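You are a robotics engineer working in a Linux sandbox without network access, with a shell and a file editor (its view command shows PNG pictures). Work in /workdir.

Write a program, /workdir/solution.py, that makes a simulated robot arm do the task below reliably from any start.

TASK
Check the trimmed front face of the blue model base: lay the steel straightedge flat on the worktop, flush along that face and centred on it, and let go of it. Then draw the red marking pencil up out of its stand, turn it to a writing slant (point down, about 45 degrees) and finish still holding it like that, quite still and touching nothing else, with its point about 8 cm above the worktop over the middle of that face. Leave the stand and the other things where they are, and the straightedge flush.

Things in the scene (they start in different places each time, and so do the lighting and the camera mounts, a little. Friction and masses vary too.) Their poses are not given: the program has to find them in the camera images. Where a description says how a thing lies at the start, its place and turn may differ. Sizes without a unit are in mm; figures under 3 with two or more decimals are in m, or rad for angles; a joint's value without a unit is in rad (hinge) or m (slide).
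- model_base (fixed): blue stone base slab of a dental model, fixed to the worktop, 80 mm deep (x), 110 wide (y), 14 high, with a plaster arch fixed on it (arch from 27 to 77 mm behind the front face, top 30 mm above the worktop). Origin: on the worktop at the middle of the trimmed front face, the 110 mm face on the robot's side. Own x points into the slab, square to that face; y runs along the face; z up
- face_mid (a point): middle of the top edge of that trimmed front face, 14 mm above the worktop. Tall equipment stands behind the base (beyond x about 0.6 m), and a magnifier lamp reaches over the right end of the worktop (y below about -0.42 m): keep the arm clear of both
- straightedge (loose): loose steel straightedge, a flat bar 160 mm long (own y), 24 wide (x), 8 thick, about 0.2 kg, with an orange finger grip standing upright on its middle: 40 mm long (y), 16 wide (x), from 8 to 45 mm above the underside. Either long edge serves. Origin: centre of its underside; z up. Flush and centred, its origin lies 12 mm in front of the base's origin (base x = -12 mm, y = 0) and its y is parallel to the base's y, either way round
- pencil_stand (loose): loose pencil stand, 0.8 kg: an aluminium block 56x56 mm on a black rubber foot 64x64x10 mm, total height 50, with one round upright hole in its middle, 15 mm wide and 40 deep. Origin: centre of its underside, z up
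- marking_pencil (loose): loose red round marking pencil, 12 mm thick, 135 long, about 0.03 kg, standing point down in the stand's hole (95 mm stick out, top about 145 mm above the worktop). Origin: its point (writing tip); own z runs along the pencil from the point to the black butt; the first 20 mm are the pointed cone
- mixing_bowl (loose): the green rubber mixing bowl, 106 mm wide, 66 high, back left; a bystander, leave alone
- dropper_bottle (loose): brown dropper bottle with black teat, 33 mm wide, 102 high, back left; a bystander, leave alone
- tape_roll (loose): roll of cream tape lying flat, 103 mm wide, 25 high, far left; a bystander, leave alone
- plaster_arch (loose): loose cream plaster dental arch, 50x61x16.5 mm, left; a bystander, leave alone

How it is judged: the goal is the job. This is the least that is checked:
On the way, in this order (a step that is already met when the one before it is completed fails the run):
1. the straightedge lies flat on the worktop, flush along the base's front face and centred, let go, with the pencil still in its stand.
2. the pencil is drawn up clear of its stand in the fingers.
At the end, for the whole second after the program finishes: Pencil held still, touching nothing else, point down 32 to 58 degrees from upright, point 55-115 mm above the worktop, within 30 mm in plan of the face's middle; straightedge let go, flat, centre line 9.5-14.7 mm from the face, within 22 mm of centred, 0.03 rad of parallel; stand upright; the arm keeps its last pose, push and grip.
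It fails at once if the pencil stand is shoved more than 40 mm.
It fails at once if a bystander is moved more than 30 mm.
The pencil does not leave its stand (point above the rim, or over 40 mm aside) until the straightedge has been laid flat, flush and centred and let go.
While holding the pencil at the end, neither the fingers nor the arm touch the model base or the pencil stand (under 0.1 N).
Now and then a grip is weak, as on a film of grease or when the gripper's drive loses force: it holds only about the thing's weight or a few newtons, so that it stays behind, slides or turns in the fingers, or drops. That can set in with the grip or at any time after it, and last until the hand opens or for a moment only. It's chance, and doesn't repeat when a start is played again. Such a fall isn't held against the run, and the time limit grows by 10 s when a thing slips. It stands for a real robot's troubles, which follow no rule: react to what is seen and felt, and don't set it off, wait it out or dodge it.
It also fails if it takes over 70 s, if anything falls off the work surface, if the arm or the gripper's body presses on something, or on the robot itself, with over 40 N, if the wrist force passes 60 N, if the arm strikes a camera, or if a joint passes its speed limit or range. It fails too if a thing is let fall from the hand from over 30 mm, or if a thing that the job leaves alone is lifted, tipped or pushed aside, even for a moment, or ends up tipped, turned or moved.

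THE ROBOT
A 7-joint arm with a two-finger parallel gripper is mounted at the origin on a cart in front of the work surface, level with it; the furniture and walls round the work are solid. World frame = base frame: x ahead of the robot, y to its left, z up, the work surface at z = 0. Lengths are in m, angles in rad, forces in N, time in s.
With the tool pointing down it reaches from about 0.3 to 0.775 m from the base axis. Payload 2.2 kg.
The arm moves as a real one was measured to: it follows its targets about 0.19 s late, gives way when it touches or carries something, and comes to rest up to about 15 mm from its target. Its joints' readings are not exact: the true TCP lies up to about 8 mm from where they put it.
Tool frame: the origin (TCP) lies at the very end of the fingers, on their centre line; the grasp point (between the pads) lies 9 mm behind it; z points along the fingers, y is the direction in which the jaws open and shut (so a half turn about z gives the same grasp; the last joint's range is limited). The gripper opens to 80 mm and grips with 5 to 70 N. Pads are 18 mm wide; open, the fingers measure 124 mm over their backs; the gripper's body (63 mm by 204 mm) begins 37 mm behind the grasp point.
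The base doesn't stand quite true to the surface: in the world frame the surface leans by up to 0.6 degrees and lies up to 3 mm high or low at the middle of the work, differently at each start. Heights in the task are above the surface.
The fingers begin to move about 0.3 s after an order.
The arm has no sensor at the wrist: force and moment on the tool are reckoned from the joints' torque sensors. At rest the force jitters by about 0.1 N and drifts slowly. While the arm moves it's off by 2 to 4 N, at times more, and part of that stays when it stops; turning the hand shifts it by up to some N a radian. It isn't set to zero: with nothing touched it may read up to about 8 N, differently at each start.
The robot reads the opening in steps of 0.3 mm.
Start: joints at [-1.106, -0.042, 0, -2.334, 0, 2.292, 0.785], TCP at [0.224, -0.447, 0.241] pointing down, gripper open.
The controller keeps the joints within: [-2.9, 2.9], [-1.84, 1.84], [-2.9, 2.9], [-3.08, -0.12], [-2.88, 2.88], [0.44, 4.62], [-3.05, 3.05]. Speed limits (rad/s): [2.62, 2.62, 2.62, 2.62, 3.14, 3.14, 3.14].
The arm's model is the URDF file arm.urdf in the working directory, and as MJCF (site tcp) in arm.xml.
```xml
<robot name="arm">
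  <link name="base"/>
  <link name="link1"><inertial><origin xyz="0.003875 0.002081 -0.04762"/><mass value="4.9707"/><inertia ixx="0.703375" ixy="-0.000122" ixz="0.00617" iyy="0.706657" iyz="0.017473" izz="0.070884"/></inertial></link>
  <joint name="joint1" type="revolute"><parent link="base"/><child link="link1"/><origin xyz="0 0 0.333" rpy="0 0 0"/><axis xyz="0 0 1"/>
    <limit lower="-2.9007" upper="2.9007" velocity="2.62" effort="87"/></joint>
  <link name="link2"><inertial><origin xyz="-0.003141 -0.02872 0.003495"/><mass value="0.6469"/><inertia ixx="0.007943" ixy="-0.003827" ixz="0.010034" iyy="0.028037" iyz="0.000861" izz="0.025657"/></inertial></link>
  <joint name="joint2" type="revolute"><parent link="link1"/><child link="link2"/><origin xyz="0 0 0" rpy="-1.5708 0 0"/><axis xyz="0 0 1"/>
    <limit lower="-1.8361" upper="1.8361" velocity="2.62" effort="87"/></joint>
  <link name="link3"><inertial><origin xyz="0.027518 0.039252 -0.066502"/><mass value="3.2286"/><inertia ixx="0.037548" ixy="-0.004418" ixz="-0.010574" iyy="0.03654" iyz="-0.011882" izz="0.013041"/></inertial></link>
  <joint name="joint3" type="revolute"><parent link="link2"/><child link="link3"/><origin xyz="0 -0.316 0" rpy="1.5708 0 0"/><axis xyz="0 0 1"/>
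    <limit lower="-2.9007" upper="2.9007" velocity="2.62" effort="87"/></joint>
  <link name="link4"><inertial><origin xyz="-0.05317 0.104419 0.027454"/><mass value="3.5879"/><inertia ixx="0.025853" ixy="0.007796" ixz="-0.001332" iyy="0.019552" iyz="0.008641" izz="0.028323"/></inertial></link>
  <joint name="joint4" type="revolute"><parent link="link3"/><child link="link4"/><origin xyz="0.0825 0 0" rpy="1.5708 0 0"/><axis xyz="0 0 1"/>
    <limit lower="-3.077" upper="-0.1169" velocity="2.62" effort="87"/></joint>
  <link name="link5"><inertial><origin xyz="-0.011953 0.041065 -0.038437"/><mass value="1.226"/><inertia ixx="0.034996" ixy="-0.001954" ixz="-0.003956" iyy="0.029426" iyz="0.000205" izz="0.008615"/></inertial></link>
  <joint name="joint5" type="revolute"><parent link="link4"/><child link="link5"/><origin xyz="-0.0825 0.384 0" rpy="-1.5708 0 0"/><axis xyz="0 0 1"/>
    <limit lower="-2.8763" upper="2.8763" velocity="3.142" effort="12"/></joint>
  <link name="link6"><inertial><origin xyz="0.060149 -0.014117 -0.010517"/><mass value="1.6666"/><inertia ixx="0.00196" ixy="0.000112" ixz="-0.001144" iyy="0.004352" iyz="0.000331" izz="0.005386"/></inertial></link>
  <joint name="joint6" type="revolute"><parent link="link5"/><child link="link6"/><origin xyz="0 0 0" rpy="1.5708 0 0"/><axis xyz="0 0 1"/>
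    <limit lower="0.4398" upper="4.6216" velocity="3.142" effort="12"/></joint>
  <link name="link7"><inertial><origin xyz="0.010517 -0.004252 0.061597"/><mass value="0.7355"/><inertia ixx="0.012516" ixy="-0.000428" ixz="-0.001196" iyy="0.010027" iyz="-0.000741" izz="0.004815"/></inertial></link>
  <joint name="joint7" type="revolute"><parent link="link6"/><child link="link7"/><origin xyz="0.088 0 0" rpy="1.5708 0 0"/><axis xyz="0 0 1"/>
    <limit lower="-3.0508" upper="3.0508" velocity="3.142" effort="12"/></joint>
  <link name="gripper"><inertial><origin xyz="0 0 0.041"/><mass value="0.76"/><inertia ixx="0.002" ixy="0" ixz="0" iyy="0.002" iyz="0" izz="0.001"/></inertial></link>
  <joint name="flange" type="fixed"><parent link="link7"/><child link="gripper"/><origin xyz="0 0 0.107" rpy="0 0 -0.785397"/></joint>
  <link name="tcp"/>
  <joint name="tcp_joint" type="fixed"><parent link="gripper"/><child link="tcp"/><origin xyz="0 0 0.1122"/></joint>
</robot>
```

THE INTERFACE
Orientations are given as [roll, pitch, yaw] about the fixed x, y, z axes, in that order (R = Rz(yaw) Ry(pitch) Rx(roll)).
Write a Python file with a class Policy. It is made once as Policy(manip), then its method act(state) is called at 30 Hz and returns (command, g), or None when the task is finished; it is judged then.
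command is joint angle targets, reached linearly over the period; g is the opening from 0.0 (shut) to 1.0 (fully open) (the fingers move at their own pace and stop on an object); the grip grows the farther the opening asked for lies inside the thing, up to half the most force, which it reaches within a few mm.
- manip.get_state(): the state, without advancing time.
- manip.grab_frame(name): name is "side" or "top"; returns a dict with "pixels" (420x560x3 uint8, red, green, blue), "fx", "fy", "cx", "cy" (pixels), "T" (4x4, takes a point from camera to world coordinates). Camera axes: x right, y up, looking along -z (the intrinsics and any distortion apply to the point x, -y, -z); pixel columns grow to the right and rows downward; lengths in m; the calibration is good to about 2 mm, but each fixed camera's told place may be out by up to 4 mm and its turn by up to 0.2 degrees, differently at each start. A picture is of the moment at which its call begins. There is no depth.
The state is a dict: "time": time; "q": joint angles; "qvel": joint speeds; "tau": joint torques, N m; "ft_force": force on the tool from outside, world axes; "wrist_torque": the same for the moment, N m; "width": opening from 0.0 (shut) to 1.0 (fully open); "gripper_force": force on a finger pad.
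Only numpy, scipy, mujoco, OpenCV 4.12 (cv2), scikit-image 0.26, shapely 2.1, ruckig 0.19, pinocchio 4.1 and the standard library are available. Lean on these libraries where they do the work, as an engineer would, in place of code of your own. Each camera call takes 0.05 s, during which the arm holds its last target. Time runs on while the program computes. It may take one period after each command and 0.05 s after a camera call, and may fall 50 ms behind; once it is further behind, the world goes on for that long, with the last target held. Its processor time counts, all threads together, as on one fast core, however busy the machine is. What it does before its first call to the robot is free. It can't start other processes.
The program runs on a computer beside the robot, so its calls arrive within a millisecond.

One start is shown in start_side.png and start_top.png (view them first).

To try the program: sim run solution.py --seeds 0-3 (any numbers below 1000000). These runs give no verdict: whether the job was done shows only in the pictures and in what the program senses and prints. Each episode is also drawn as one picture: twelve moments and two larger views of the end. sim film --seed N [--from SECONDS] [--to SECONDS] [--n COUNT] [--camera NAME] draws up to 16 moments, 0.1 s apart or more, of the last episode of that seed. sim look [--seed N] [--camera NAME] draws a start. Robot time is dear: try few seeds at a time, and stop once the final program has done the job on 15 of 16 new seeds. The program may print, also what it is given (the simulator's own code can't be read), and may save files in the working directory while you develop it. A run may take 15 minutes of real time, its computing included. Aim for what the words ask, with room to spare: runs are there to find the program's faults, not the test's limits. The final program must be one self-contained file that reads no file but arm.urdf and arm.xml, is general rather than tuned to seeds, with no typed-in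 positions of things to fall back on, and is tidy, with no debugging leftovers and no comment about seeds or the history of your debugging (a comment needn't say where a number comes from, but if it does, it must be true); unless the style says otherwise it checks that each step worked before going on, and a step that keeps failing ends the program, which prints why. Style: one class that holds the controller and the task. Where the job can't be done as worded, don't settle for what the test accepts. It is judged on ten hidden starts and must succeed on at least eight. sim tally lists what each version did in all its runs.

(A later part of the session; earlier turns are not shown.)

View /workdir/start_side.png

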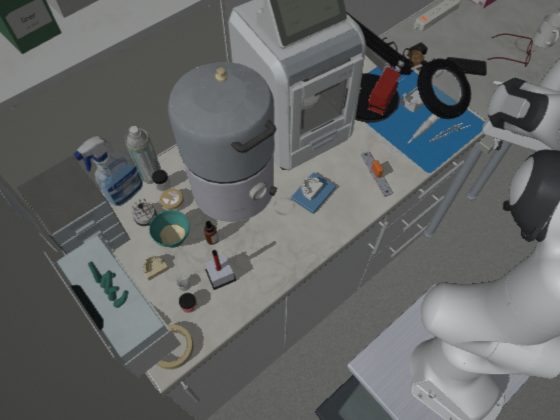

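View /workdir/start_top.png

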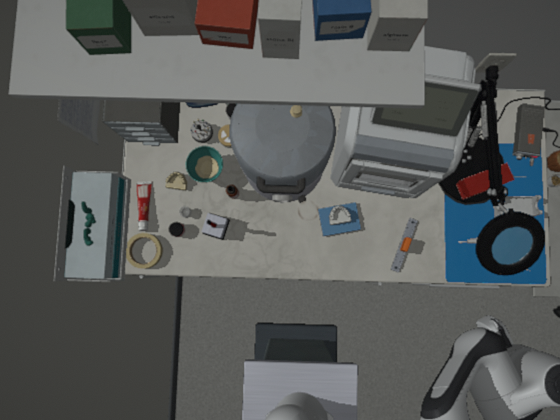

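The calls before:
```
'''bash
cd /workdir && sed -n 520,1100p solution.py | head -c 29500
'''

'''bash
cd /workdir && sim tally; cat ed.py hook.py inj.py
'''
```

```text
        top, side = self.redness(self.stand + PIVOT_Z * UP + np.linspace(0.02, 0.08, 10)[:, None, None] * axes).mean(1)
        best = np.argmax(top + side - 0.5 * np.linalg.norm(axes[:, :2], axis=1))
        return axes[best] - UP, side[best]

    def find_pencil_in_stand(self):
        """Axis of the pencil, judged against its first, upright look; None if it is not in the hole."""
        lean, strength = self.sight_stand()
        if strength < 0.5 * self.upright_look[1]:
            return None
        axis = UP + (lean - self.upright_look[0]) * self.pencil_touched
        return axis / np.linalg.norm(axis)

    def find_fallen_pencil(self):
        """Point and axis of the pencil lying on the worktop or on something low; None if it is not seen."""
        radius = PENCIL_WIDTH / 2
        patches = [patch for patch in blobs(self.top, self.pencil_red(self.top), 0.4, radius)
                   if 0.06 < patch.length < 0.125 and patch.width < 0.024]
        if not patches:
            return None
        patch = max(patches, key=lambda p: p.length)
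        half = placed([patch.length / 2, 0, 0], 0, 0, patch.heading)
        ends = patch.centre + [-half, half]
        beyond = sample(self.top, self.top["g"], ends + 0.005 / np.linalg.norm(half) * np.array([-half, half]))
        if beyond[0] < beyond[1]:   # the black butt comes last
            ends = ends[::-1]
        heights = np.array(list(product(np.arange(radius, 0.065, 0.002), repeat=2)))
        first, last = (along_ray(self.top, end, z) for end, z in zip(ends, heights.T))
        line, low = np.linspace(first, last, 20)[:, :, None], np.array(self.low_things())
        over = np.linalg.norm(line[..., :2] - low[:, :2], axis=-1) < low[:, 2]
        sunk = (over & (line[..., 2] - radius < low[:, 3] - 0.001)).any(axis=(0, 2))
        best = np.argmin(heights.sum(1) + sunk)   # it lies as low as the things under it allow
        axis = (last[best] - first[best]) / np.linalg.norm(last[best] - first[best])
        return SimpleNamespace(point=(first[best] + last[best]) / 2 - PENCIL_MIDDLE * axis, axis=axis)

    def find_held_pencil(self):
        """The pencil in hand axes.  Between the pads it can only slide and turn; None if it is not seen."""
        self.look()
        grasp, axes = self.hand()
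        turns, sides, jaws = box(np.arange(-1.3, 1.3, 0.02), np.arange(-0.012, 0.0121, 0.002), (-0.003, 0, 0.003)).T
        angles = np.arctan2(self.pencil.axis[0], self.pencil.axis[2]) + turns
        lines = np.c_[np.sin(angles), np.zeros_like(angles), np.cos(angles)]
        feet = sides[:, None] * np.cross([0, 1, 0], lines) + jaws[:, None] * [0, 1, 0]
        shaft = feet - np.linspace(0.025, 0.080, 16)[:, None, None] * lines
        seen = self.redness(grasp + shaft @ axes.T).mean(1)
        best = np.argmax(seen.sum(0) - 0.3 * abs(turns) - 8 * abs(sides) - 3 * abs(jaws))
        if seen[:, best].max() < 0.25:
            return None
        reach = np.arange(0.015, 0.140, 0.001)
        profile = self.redness(grasp + (feet[best] - reach[:, None] * lines[best]) @ axes.T).max(0)
        shoulder = reach[ndimage.gaussian_filter1d(profile, 5, order=1).argmin()] - 0.003   # less the blur
        length = shoulder + PENCIL_CONE
        return SimpleNamespace(point=feet[best] - length * lines[best], axis=lines[best], length=length)

    def find_bystanders(self, known):
        """Upright cylinders [x, y, radius, height] round the bowl, the bottle and any dark jar."""
        def unclaimed(points):
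            return np.all([np.linalg.norm((points - spot)[..., :2], axis=-1) > 0.045 for spot in known], axis=0)

        r, g, b = (self.top[channel] for channel in "rgb")
        bowls = [np.r_[patch.centre[:2], 0.056, 0.066]
                 for patch in blobs(self.top, np.minimum(g - r, 3 * (g - b) + 30), 20, 0.060)
                 if patch.width > 0.07 and unclaimed(patch.centre)]
        places = box(np.arange(*SEARCH_X, 0.003), np.arange(*SEARCH_Y, 0.003), [0])
        places = places[unclaimed(places) & (equipment_gap(*places.T) > 0.015)]
        top_dark, side_dark = (np.maximum(1 - f["g"] / np.median(sample(f, f["g"], places)), 0)
                               for f in (self.top, self.side))
        teat = places + np.array([0.065, 0.080, 0.095])[:, None, None] * UP
        shoulder = sample(self.side, self.side["r"] - self.side["g"], places + ring(0.014, 0.050)[::3, None])
        bottle = (sample(self.top, top_dark, teat).mean(0) * sample(self.side, side_dark, teat).min(0)
                  * np.maximum(shoulder, 0).mean(0))
        jars = [np.r_[patch.centre[:2], patch.length / 2, 0.042] for patch in blobs(self.top, top_dark, 0.55, 0.035)
                if 0.035 < patch.width and patch.length < 0.055 and unclaimed(patch.centre)]
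        return bowls + jars + [np.r_[places[bottle.argmax(), :2], 0.020, 0.102]]

    # ----------------------------------------------------------------------------- planning

    def body(self, q, opening, load=None):
        """Spheres [x, y, z, radius] that cover the forearm, the hand and what it carries."""
        point, axes = self.forward(q)
        finger = opening / 2
        hand = [spheres(box((-0.01, 0.01), np.linspace(-0.08, 0.08, 7), (-0.059, -0.090)), 0.022),
                spheres(box([0], (-0.065, 0.065), [-0.125]), 0.025),
                spheres(box([0], [0], (-0.13, -0.17, -0.21, -0.24)), 0.048),
                spheres(box([0], (-finger - 0.011, finger + 0.011), [-0.024]), 0.011),
                spheres(box([0], (-finger - 0.007, finger + 0.007), [0]), 0.009)]
        hand = np.concatenate(hand if load is None else hand + [load])
        hand[:, :3] = point + hand[:, :3] @ axes.T
        forearm = np.array([[0, 0, 0, 0.06], [0, 0.08, 0, 0.055], [0, 0.08, -0.08, 0.045],
                            [0, 0.04, -0.17, 0.06], [0, 0, -0.27, 0.065], [0, 0, -0.384, 0.08]])
        link = self.data.body("link5")
        forearm[:, :3] = link.xpos + forearm[:, :3] @ link.xmat.reshape(3, 3).T
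        return np.r_[forearm, hand] + np.r_[self.shift, 0]

    def clearance(self, route, opening, obstacles, load=None, give_up=-np.inf):
        """Least clearance along the route.  Nearness to a joint limit or a singularity counts as lack of it."""
        cylinders = np.reshape(obstacles, (-1, 4))
        limits = self.model.jnt_range
        least, q = np.inf, self.reference[-1] if route[0] is self.pose else None
        for pose in waypoints(route):
            before, q = q, self.inverse(pose, q)
            if q is None:
                return -1.0
            swing = 0 if before is None else abs(q - before).max()
            x, y, z, radius = self.body(q, opening, load).T
            aside = np.hypot(x[:, None] - cylinders[:, 0], y[:, None] - cylinders[:, 1]) - cylinders[:, 2]
            gaps = [equipment_gap(x, y, z), np.where(radius > 0.02, z, 1),
                    corner_gap(aside, z[:, None] - cylinders[:, 3]).min(1, initial=1)]
            joint_room = min((q - limits[:, 0]).min(), (limits[:, 1] - q).min(), q[5] - 1)
            agility = np.linalg.svd(self.jacobian(pose[:3]), compute_uv=False)[-1]
            least = min(least, (np.min(gaps, axis=0) - radius).min(),
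                        0.4 * (joint_room - 0.1), 0.3 * (agility - 0.04), 0.06 * (0.65 - swing))
            if least < give_up:
                break
        return least

    def plan_route(self, start, goal, heights, opening, obstacles, load=None):
        """Up, across and down; if it is clearer, higher, nearer the robot, or with the empty hand upright.

        Returns the route's clearance, not counting what its ends lack from the equipment, and the route.
        """
        enough = min(ROOM, *(self.clearance([end], opening, [], load) - 0.002 for end in (start, goal)))
        best = (-np.inf, None)
        tilts = [(1, 1), (0, 1), (1, 0), (0, 0)] if load is None else [(1, 1)]
        for height, lane, kept in product(heights, (np.inf, 0.51, 0.45, 0.39, 0.33), tilts):
            ends = [np.r_[end[:2], max(end[2], height), share * end[3:5], end[5]]
                    for end, share in zip((start, goal), kept)]
            route = [ends[0], *(np.r_[min(end[0], lane), end[1:]] for end in ends), ends[1], goal]
            room = self.clearance([start] + route, opening, obstacles, load, best[0] + 0.002)
            if room > best[0] + 0.002:
                best = (room, route)
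                if room >= enough:
                    break
        return best[0] + min(ROOM - enough, 0.03), best[1]

    @staticmethod
    def choose(options, *checks):
        """Of (cost, plan) options, the best trade between cost and lack of clearance.

        Each check gives a plan's clearance; later ones are run only on plans that can still win.
        """
        best_cost, best_plan = np.inf, None
        for cost, plan in sorted(options, key=lambda option: option[0]):
            for check in checks:
                if cost < best_cost:
                    room = check(plan)
                    cost += 1e4 * max(ROOM - room, 0) ** 2 if room > NO_ROOM else np.inf
            if cost < best_cost:
                best_cost, best_plan = cost, plan
        if best_plan is None:
            raise RuntimeError("there is no clear way for the arm")
        return best_plan

    def obstacles(self, pencil=True):
        arch = np.r_[placed([0.055, 0, 0], *self.face[:2], self.face_yaw)[:2], 0.022, 0.028]
        stand = [np.r_[self.stand[:2], 0.040, STAND_HEIGHT]]
        if pencil:
            stand.append(np.r_[self.stand[:2], 0.008, HOLE_FLOOR + PENCIL_LENGTH])
        return [arch] + stand + self.bystanders

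    def low_things(self):
        """The obstacles once the pencil is out, with the base and the laid straightedge added."""
        base = placed(box((0.012, 0.030, 0.050, 0.068), np.linspace(-0.043, 0.043, 6), [0]), *self.face[:2], self.face_yaw)
        bar = placed(box([0], np.linspace(-0.07, 0.07, 15), [0]), *self.bar[0][:2], self.bar[1])
        parts = ((base, 0.014, BASE_SIZE[2]), (bar, BAR_HALF_WIDTH, BAR_THICKNESS), (bar[6:9], 0.009, GRIP_TOP))
        return self.obstacles(pencil=False) + [np.r_[spot[:2], radius, height]
                                               for spots, radius, height in parts for spot in spots]

    def travel(self, goal):
        """Take the empty hand to a pose."""
        room, route = self.plan_route(self.pose, goal, [TRAVEL_Z], self.opening, self.obstacles())
        if room < NO_ROOM:
            raise RuntimeError("there is no clear way for the empty hand")
        yield from self.follow(route)

    def step_back_and_look(self):
        yield from self.travel(PARK)
        yield from self.wait(0.1)
        self.look()

    # ------------------------------------------------------------------------- straightedge

    def free_offset(self, approach, margin):
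        """Least offset along the face at which the straightedge can slide up to it, clear of its neighbours."""
        neighbours = [self.stand_footprint] + [shapely.Point(x, y).buffer(radius) for x, y, radius, _ in self.bystanders]
        for offset in sorted(np.arange(-0.045, 0.0451, 0.001), key=abs):
            swept = box((-2 * BAR_HALF_WIDTH - approach, 0), offset + np.array([-1, 1]) * BAR_HALF_LENGTH, [0])
            if shapely.distance(footprint(placed(swept, *self.face[:2], self.face_yaw)), neighbours).min() >= margin:
                return offset
        return None

    def plan_bar(self):
        """Grasp across or along the grip, and the way to the face.

        Beside a neighbour, the first placing leaves room for the hand's error and the next one closes up.
        If no grasp has room at both ends, the straightedge is set down further out, to be grasped anew.
        """
        centre, yaw = self.bar
        along = np.cross(UP, self.inward)
        beside = np.linalg.norm(centre - self.face) < 0.06 and abs(half_turn_wrap(self.face_yaw - yaw)) < 0.1
        options = []
        for lengthwise, gap in product((False, True), (0, 0.06)):
            sure = beside and (self.is_gauged(along) or not lengthwise)
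            approach, margin = TIGHT_FIT if sure else LOOSE_FIT
            offset = self.free_offset(max(approach, gap), margin)
            if offset is None:
                continue
            spot = placed([-BAR_HALF_WIDTH - (gap or approach), offset, 0], *self.face[:2], self.face_yaw)
            if gap and spot[0] < 0.42:
                continue
            for flip, lean, half_turns, hold in product((-1, 0, 1), (0, -0.35, 0.35), (-1, 0, 1), (0.031, 0.037)):
                if lean and not lengthwise:
                    continue
                turn = half_turn_wrap(self.face_yaw - yaw) + half_turns * np.pi
                pick = np.r_[centre + hold * UP, 0, lean, yaw + (flip + 0.5 * (not lengthwise)) * np.pi]
                plan = SimpleNamespace(pick=pick, place=np.r_[spot + hold * UP, 0, lean, pick[5] + turn],
                                       approach=0 if gap else approach, lengthwise=lengthwise,
                                       width=GRIP_SIZE[lengthwise], opening=GRIP_SIZE[lengthwise] + 0.028)
                cost = 4 * abs(lean) + 0.5 * abs(turn) + 0.1 * abs(pick[5] - 0.5) + 80 * (gap + hold + abs(offset))
                options.append((cost, plan))
        obstacles = self.obstacles()

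        def at_ends(plan):
            return min(self.clearance([moved(plan.pick, 0.06 * UP), plan.pick], plan.opening, obstacles),
                       self.clearance([moved(plan.place, 0.06 * UP), plan.place,
                                       moved(plan.place, plan.approach * self.inward)], plan.opening, obstacles))

        def on_the_way(plan):
            bar = placed(box([0], np.linspace(-0.072, 0.072, 9), [0.012 - plan.pick[2]]), 0, 0, yaw)
            load, best = spheres(bar @ hand_axes(plan.pick), 0.013), -np.inf
            for lift in (0.045, 0.080, 0.130, 0.175):
                start, goal = moved(plan.pick, lift * UP), moved(plan.place, lift * UP)
                room, route = self.plan_route(start, goal, [0], plan.width, obstacles[1:], load)
                if room > best + 0.004:
                    best, plan.route = room, route
                if best > ROOM - 0.004:
                    break
            return best

        return self.choose(options, at_ends, on_the_way)

    def move_bar(self, plan):
        """One try at carrying the straightedge to its place; ends with the hand open above it."""
        self.opening = plan.opening
        yield from self.travel(moved(plan.pick, 0.045 * UP))
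        yield from self.wait(0.3)
        if (yield from self.feel(-0.045 * UP, 0.045, 6)):
            yield from self.move(moved(self.pose, 0.004 * UP))
        yield from self.settle()
        laid = ((yield from self.grip(plan.width)) and (yield from self.follow(plan.route, 0.3))
                and (yield from self.set_bar_down(plan)))
        if self.lost():
            print("The straightedge slipped out of the fingers.")
        self.let_go_at = self.hand() if laid else None
        yield from self.release(plan.opening - 0.006)
        if laid and plan.approach and plan.lengthwise and not plan.pick[4] and not self.is_gauged(self.inward):
            yield from self.touch_face()
        yield from self.move(np.r_[self.pose[:2], max(self.pose[2], 0.075), self.pose[3:]], 0.15)

    def set_bar_down(self, plan):
        """Touch down in front of the face and slide up to it.  Returns whether all went as it should."""
        yield from self.move(moved(plan.place, 0.027 * UP))
        yield from self.wait(0.3)
        if not (yield from self.feel(-0.046 * UP, 0.025, 8)) or self.lost():
            return False
        seated = False
        if plan.approach:
            yield from self.move(moved(self.pose, 0.0015 * UP))
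            yield from self.wait(0.35)
            free = self.wrench(4)
            seated = yield from self.feel((plan.approach + 0.014) * self.inward, 0.02, 6)
            if seated:
                yield from self.seat_bar(free)
            yield from self.move(moved(self.pose, -0.002 * UP))
        self.integrating = False
        yield from self.wait(0.2)
        self.restart_reference(np.r_[self.hand()[0], self.pose[3:]])
        yield from self.wait(0.15)
        return (seated or not plan.approach) and not self.lost()

    def seat_bar(self, free):
        """Press the straightedge on the face, and turn it while only one corner of the face bears."""
        self.integrating = False
        for _ in range(round(1.2 / DT)):
            force, moment = np.split(self.wrench(3) - free, 2)
            twist = (moment - np.cross(MOMENT_ORIGIN * self.hand()[1][:, 2], force))[2]
            advance = np.clip(0.001 * (6 + force @ self.inward), -0.005, 0.005)
            turn = 0.12 * (twist - np.clip(twist, -0.1, 0.1))
            self.pose = self.pose + DT * np.r_[advance * self.inward, 0, 0, turn]
            yield

    def touch_face(self):
        """With the fingers open astride the grip, feel for the bar's top and then for the face above it."""
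        back = moved(self.pose, -0.009 * self.inward)
        low = np.r_[back[:2], BAR_THICKNESS + PAD, back[3:]]
        if self.clearance([back, low], self.opening, self.obstacles()[1:]) < 0.008:
            return
        yield from self.move(back)
        yield from self.wait(0.2)
        if not (yield from self.feel((low - back)[:3] - 0.012 * UP, 0.02, 5)):
            return
        self.gauge(UP, BAR_THICKNESS + PAD - self.hand()[0][2])
        yield from self.move(moved(self.pose, 0.002 * UP))
        yield from self.wait(0.3)
        if (yield from self.feel(0.027 * self.inward, 0.02, 5)):
            self.gauge(self.inward, (self.face - self.hand()[0]) @ self.inward - PAD)
            yield from self.move(moved(self.pose, -0.003 * self.inward))

    def bar_is_flush(self):
        """Whether the straightedge is seen flush, and as near centred as its neighbours allow."""
        centre, yaw = self.bar
        ahead, aside, _ = (centre - self.face) @ rotation(self.face_yaw * UP)
        gap, skew = -ahead - BAR_HALF_WIDTH, half_turn_wrap(yaw - self.face_yaw)
        print(f"Straightedge: gap {gap * 1e3:.1f} mm, off centre {aside * 1e3:.1f} mm, skew {skew:.3f} rad")
        offset = self.free_offset(*TIGHT_FIT)
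        if offset is None:
            raise RuntimeError("something that must be left alone stands in the straightedge's place")
        if abs(offset) > 0.002:
            print(f"A neighbour keeps the straightedge {abs(offset) * 1e3:.0f} mm off centre.")
        return abs(gap) < 0.0018 and abs(skew) < 0.018 and abs(aside) < max(0.010, abs(offset) + 0.004)

    def lay_bar(self):
        """Move the straightedge until the cameras show it in its place."""
        tries = 0
        while not self.bar_is_flush():
            tries += 1
            if tries > 4:
                raise RuntimeError("the straightedge would not lie flush")
            yield from self.move_bar(self.plan_bar())
            yield from self.step_back_and_look()
            self.bar = self.find_bar()
            if self.let_go_at is not None:   # it was midway between the jaws, which places the hand
                point, axes = self.let_go_at
                jaw = axes[:, 1] * [1, 1, 0]
                self.gauge(jaw, (self.bar[0] - point) @ jaw)

    # ------------------------------------------------------------------------------- pencil

    def take_pencil_pose(self, point, axis):
        """Note, in hand axes, how a pencil with this point and axis lies once the pads have squared it."""
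        grasp, axes = self.hand()
        axis = axis @ axes * [1, 0, 1]
        self.pencil = SimpleNamespace(point=(point - grasp) @ axes * [1, 0, 1], axis=axis / np.linalg.norm(axis))

    def pencil_spheres(self, first=0.005, last=PENCIL_LENGTH):
        return spheres(self.pencil.point + np.linspace(first, last, 8)[:, None] * self.pencil.axis, 0.007)

    def plan_standing_grasp(self):
        """Best with the jaws along the gauged direction, and leaning so that the pencil crosses the pads."""
        point = self.stand + (HOLE_FLOOR + PENCIL_HOLD) * UP
        options = []
        for lean, yaw in product((0, -0.35, 0.35, -0.55, 0.55), np.arange(-1.6, 1.7, 0.2)):
            pose = np.r_[point, 0, lean, yaw]
            ungauged = np.linalg.norm(self.ungauged @ hand_axes(pose)[:, 1])
            options.append((4 * abs(abs(lean) - 0.35) + 0.2 * (lean > 0) + 0.3 * abs(yaw) + ungauged, pose))
        return self.choose(options, lambda pose: self.clearance(
            [moved(pose, DRAW * UP), pose], PENCIL_OPENING, self.obstacles(pencil=False)))

    def pinch(self):
        """Close slowly and lightly, giving way sideways, so that the fingers cannot lever the stand over."""
        start, free, axes = self.pose, self.wrench(), self.hand()[1]
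        given, settling = 0.0, 0.7
        while settling > 0:
            if self.opening > PENCIL_WIDTH - 0.002 and self.state["gripper_force"] < 2 and settling == 0.7:
                self.opening -= DT * np.interp(self.opening - PENCIL_WIDTH, (0, 0.002, 0.02), (0.002, 0.01, 0.03))
            else:
                settling -= DT
            push = (free - self.wrench(3))[3:] @ axes[:, 0] / MOMENT_ORIGIN
            given = np.clip(given + DT * 0.004 * (push - np.clip(push, -1.1, 1.1)), -0.008, 0.008)
            self.pose = moved(start, given * axes[:, 1])
            yield

    def draw_pencil(self, axis):
        """One try at drawing the pencil out of its stand.  Returns whether it is in the fingers."""
        grasp = self.plan_standing_grasp()
        across = placed([1, 0, 0], 0, 0, grasp[5])
        grasp = moved(grasp, across * (axis @ across * (grasp[2] - PIVOT_Z) + (0, -0.006, 0.006)[self.misses % 3]))
        self.opening = PENCIL_OPENING
        yield from self.travel(moved(grasp, 0.048 * UP))
        yield from self.wait(0.3)
        if (yield from self.feel(-0.048 * UP, 0.045, 6)):
            yield from self.move(moved(self.pose, 0.004 * UP))
        yield from self.settle()
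        self.pencil_touched = True
        yield from self.pinch()
        if abs(self.width() - PENCIL_WIDTH) > 0.0015:
            print("The fingers missed the pencil.")
            self.misses += 1
            return False
        if self.state["gripper_force"] < 2:
            print("The grip is weak.")
            return False
        self.take_pencil_pose(self.stand + PIVOT_Z * UP - (PIVOT_Z - HOLE_FLOOR) * axis, axis)
        start = self.pose
        if (yield from self.feel(0.046 * UP, 0.035, 6.5)):
            print("The pencil binds in its hole.")
            yield from self.move(start, 0.03)
            return False
        self.opening, self.held_width = 0, PENCIL_WIDTH
        yield from self.move(moved(start, DRAW * UP), 0.1)
        yield from self.wait(0.1)
        return not self.lost()

    def pick_up_pencil(self, pencil):
        """One try at picking the fallen pencil up.  Returns whether it is in the fingers."""
        heading = half_turn_wrap(np.arctan2(pencil.axis[1], pencil.axis[0]))
        options = []
        for hold, lean, turn in product(np.arange(0.065, 0.12, 0.01), np.arange(-0.6, 0.61, 0.2), (0, np.pi)):
            pose = np.r_[pencil.point + hold * pencil.axis + 0.004 * UP, 0, lean, heading + turn]
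            squareness = np.arccos(-hand_axes(pose)[:, 2] @ pencil.axis)   # a square grasp would hide the point
            options.append((30 * abs(hold - 0.095) + 5 * abs(squareness - 1.15) + 0.3 * abs(pose[5]), pose))
        obstacles = self.low_things()
        grasp = self.choose(options, lambda pose: self.clearance([moved(pose, DRAW * UP), pose], 0.028, obstacles))
        self.opening = 0.030
        yield from self.travel(moved(grasp, 0.025 * UP))
        yield from self.wait(0.3)
        if (yield from self.feel(-0.034 * UP, 0.025, 5)):
            yield from self.move(moved(self.pose, 0.0015 * UP))
        yield from self.settle()
        if not (yield from self.grip(PENCIL_WIDTH)):
            return False
        self.take_pencil_pose(pencil.point, pencil.axis)
        yield from self.move(moved(self.pose, DRAW * UP), 0.15)
        return not self.lost()

    def hidden_shares(self, q):
        """For each camera, the share of the pencil's lower part that the arm hides from it."""
        body = self.body(q, PENCIL_WIDTH)
        grasp, axes = self.forward(q)
        marks = grasp + self.shift + self.pencil_spheres(0.01, 0.065)[:, :3] @ axes.T
        shares = []
        for frame in (self.top, self.side):
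            rays = frame["T"][:3, 3] - marks
            rays /= np.linalg.norm(rays, axis=1, keepdims=True)
            misses = np.linalg.norm(np.cross(body[:, None, :3] - marks, rays), axis=2) - body[:, 3:]
            shares.append(np.mean(misses.min(0) < 0.005))
        return shares

    def plan_writing_pose(self):
        """A clear pose that slants the pencil, best with it lying on a pad, over the worktop and in view."""
        options = []
        for direction in np.arange(16) * np.pi / 8:
            tilts = np.arange(0, 1.16, 0.02)[:, None] * [np.cos(direction), np.sin(direction)]
            errors = [abs(np.arccos(hand_axes(np.r_[0, 0, 0, tilt, 0])[2] @ self.pencil.axis) - SLANT) for tilt in tilts]
            if min(errors) > 0.015:
                continue
            for yaw in self.pose[5] + 0.3 * np.arange(-11, 12):
                pose = np.r_[0, 0, 0, tilts[np.argmin(errors)], yaw]
                axes = hand_axes(pose)
                pose[:3] = self.face + POINT_HEIGHT * UP - axes @ self.pencil.point
                swing = abs(np.cross(axes @ self.pencil.axis, UP) @ axes[:, 1])
                overhang = max(FRONT_X + 0.06 - (pose[:3] + axes @ self.pencil_spheres()[-1, :3])[0], 0)
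                cost = 1.5 * swing + 0.3 * abs(yaw - self.pose[5]) + 10 * overhang
                options.append((cost, SimpleNamespace(pose=pose)))

        def at_end(plan):
            return self.clearance([plan.pose], PENCIL_WIDTH, self.obstacles(pencil=False), self.pencil_spheres())

        def in_view(plan):
            hidden = self.hidden_shares(self.inverse(plan.pose))
            return ROOM - 0.025 * min(hidden) - 0.007 * max(hidden)

        return self.choose(options, at_end, in_view, self.route_pencil)

    def route_pencil(self, plan):
        """Give the plan a route to its pose, and return the route's clearance."""
        room, plan.route = self.plan_route(self.pose, plan.pose, (0, 0.16, 0.20, 0.24), PENCIL_WIDTH,
                                           self.obstacles(pencil=False), self.pencil_spheres())
        return room

    def watch_pencil(self):
        """Measure the pencil in the fingers.  Returns whether it is held and lies still there."""
        before = None
        for _ in range(4):
            pencil = self.find_held_pencil()
            if self.lost():
                return False
            if pencil is not None:
                self.pencil = pencil
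                if before is not None and abs(pencil.length - before.length) < 0.0025 and pencil.axis @ before.axis > 0.998:
                    return True
            before = pencil
            yield from self.wait(0.35)
        return False

    def present_pencil(self):
        """Slant the pencil over the face, aiming anew if it has shifted.  Returns whether it stays there."""
        for _ in range(3):
            if not (yield from self.follow(self.plan_writing_pose().route, 0.25)):
                return False
            yield from self.settle(0.002, 0.5)
            self.integrating = False
            if min(self.hidden_shares(self.state["q"])) > 0.45:
                print("The arm hides the pencil; it is checked by the fingers only.")
                yield from self.wait(0.4)
                return not self.lost()
            if not (yield from self.watch_pencil()):
                break
            grasp, axes = self.hand()
            error = grasp + axes @ self.pencil.point - self.face - POINT_HEIGHT * UP
            slant = np.arccos(axes[2] @ self.pencil.axis)
            print(f"Pencil: slant {np.degrees(slant):.0f} deg, point off its aim by {np.round(error * 1e3)} mm")
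            if np.linalg.norm(error) < 0.014 and abs(slant - SLANT) < 0.11:
                return True
            self.integrating = True
        self.integrating = True
        if not self.lost():
            yield from self.put_pencil_back()
        return False

    def put_pencil_back(self):
        """Stand a pencil that will not stay put in its hole again, for a fresh grip."""
        print("The pencil moves in the fingers.")
        lean = -np.arctan2(self.pencil.axis[0], -self.pencil.axis[2])
        if abs(lean) > 0.9:
            raise RuntimeError("the pencil slips and cannot be stood upright")
        options = []
        for yaw in np.arange(-2.0, 3.1, 0.2):
            pose = np.r_[0, 0, 0, 0, lean, yaw]
            pose[:3] = self.stand + (STAND_HEIGHT + 0.020) * UP - hand_axes(pose) @ self.pencil.point
            options.append((0.3 * abs(yaw - self.pose[5]), SimpleNamespace(pose=pose)))
        plan = self.choose(options, lambda plan: self.clearance(
            [plan.pose, moved(plan.pose, -0.055 * UP)], PENCIL_OPENING, self.obstacles(pencil=False)), self.route_pencil)
        if (yield from self.follow(plan.route, 0.25)):
            yield from self.wait(0.3)
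            yield from self.feel(-0.055 * UP, 0.04, 4)
```

```text
versions 1-1: 12 runs
version 2, exp1.py: 1 runs, on seeds 0; peak wrist force 16 N, highest fall 0 mm, largest shift of a thing to be left alone 0 mm
version 3, dev.py: 1 runs, on seeds 0; peak wrist force 12 N, highest fall 0 mm, largest shift of a thing to be left alone 0 mm
version 4, dev.py: 2 runs, on seeds 0-1; peak wrist force 10 N, highest fall 0 mm, largest shift of a thing to be left alone 0 mm
version 5, grab.py: 32 runs, on seeds 12-43; peak wrist force 0 N, highest fall 0 mm, largest shift of a thing to be left alone 0 mm
version 6, dev.py: 4 runs, on seeds 0,12,27,32; peak wrist force 15 N, highest fall 0 mm, largest shift of a thing to be left alone 8 mm
version 7, dev.py: 3 runs, on seeds 12,22,32; peak wrist force 13 N, highest fall 13 mm, largest shift of a thing to be left alone 0 mm
version 8, inj_run.py: 1 runs, on seeds 2; peak wrist force 9 N, highest fall 25 mm, largest shift of a thing to be left alone 0 mm
version 9, inj_run.py: 1 runs, on seeds 6; peak wrist force 9 N, highest fall 0 mm, largest shift of a thing to be left alone 0 mm
version 10, inj_run.py: 1 runs, on seeds 7; peak wrist force 9 N, highest fall 2 mm, largest shift of a thing to be left alone 0 mm
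version 11, inj_run.py: 1 runs, on seeds 7; peak wrist force 11 N, highest fall 50 mm, largest shift of a thing to be left alone 0 mm
version 12, inj_run.py: 1 runs, on seeds 6; peak wrist force 12 N, highest fall 43 mm, largest shift of a thing to be left alone 0 mm
version 13, inj_run.py: 3 runs, on seeds 6,100-101; peak wrist force 13 N, highest fall 46 mm, largest shift of a thing to be left alone 0 mm
The program as it stands hasn't run.
s=open('solution.py').read()
def rep(a,b):
    global s
    assert s.count(a)==1,(s.count(a),a); s=s.replace(a,b)
def cut(a,b,new=''):
    global s
    i=s.index(a);j=s.index(b,i) if b else len(s);s=s[:i]+new+s[j:]
def save(): open('solution.py','w').write(s)

import pickle, traceback
_P=Policy
class Policy(_P):
    def __init__(s,m):
        super().__init__(m);s.L=[];s.F=[];s.ph=''
    def picture(s,n):
        f=super().picture(n);s.F.append(dict(name=n,st=s.state,shift=s.shift.copy(),ph=s.phase(),pencil=getattr(s,'pencil',None),**{k:(f[k].copy() if k=='T' else f[k]) for k in('pixels','T','fx','fy','cx','cy')}));return f
    def phase(s):
        g=s.task;n=[]
        while g is not None and hasattr(g,'gi_code'): n.append(g.gi_code.co_name);g=g.gi_yieldfrom
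        return '/'.join(n[1:])
    def correct_shift(s,c):
        super().correct_shift(c);print('  t %.1f shift'%s.state['time'],(s.shift*1e3).round(1),'at',s.pose.round(2))
    def release(s,o):
        s.rel=s.hand();yield from super().release(o)
    def find_held_pencil(s):
        m=super().find_held_pencil()
        print('  held',m and '%.0f %.0f %.2f'%(1e3*m.point@np.cross([0,1,0],m.axis),m.length*1e3,np.arctan2(m.axis[0],-m.axis[2])));return m
    def feel(s,o,v,f):
        a=s.wrench()[:3];d=o/np.linalg.norm(o);p0=s.hand()[0];pk=0;g=super().feel(o,v,f)
        try:
            while True: next(g);pk=max(pk,(a-s.wrench(2)[:3])@d);yield
        except StopIteration as e: r=e.value
        s.fl=getattr(s,'fl','')+' | %s %.0f/%.0f pk%.1f/%.0f'%('HIT' if r else 'free',1e3*(s.hand()[0]-p0)@d,1e3*np.linalg.norm(o),pk,f);return r
    def pinch(s):
        a=s.wrench();p0=s.pose;yield from super().pinch();print('  pinch dF',((s.wrench()-a)[:3]@s.hand()[1]).round(2),'gave',((s.pose-p0)[:2]*1e3).round(1),'w',round(s.width()*1e3,1),'cmd',round(s.opening*1e3,1),'f',round(s.state['gripper_force'],1))
    def act(s,st):
        try: r=super().act(st)
        except Exception: traceback.print_exc();print(traceback.format_exc());r=None
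        if r is not None: s.L.append(dict(st,cmd=r[0],g=r[1],pose=s.pose.copy(),hand=s.hand()[0],ref=s.reference[-1],ph=s.phase()))
        else: pickle.dump((s.L,s.F,{k:getattr(s,k,None) for k in('face','face_yaw','stand','side_correction')}),open('logs/%d.pkl'%(s.F[0]['T'][0,3]*1e6),'wb'));print(s.fl);print('log',int(s.F[0]['T'][0,3]*1e6))
        return r

_Q=Policy
class Policy(_Q):
    """events: (phase substring, seconds into phase, seconds open)"""
    def act(s,st):
        r=super().act(st)
        if r is None: return r
        if not hasattr(s,'ev'): s.ev=list(EVENTS);s.t0=None;s.until=-1
        if s.ev:
            ph,dt,dur=s.ev[0]
            if s.t0 is None and ph in s.phase(): s.t0=st['time']
            if s.t0 is not None and st['time']>s.t0+dt: s.until=st['time']+dur;s.ev.pop(0);s.t0=None;s.g=st['width']+.3;print('  INJECT %.1f'%st['time'],ph)
        return (r[0],s.g) if st['time']<s.until else r
    def watch_pencil(s):
        ok=yield from super().watch_pencil()
        if PUTBACK and not hasattr(s,'pb'): s.pb=1;return False
        return ok
    def find_fallen_pencil(s):
        r=super().find_fallen_pencil();print('  fallen',r);return r
    def find_pencil_in_stand(s):
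        r=super().find_pencil_in_stand();print('  t %.1f standing'%s.state['time'],r);return r
```

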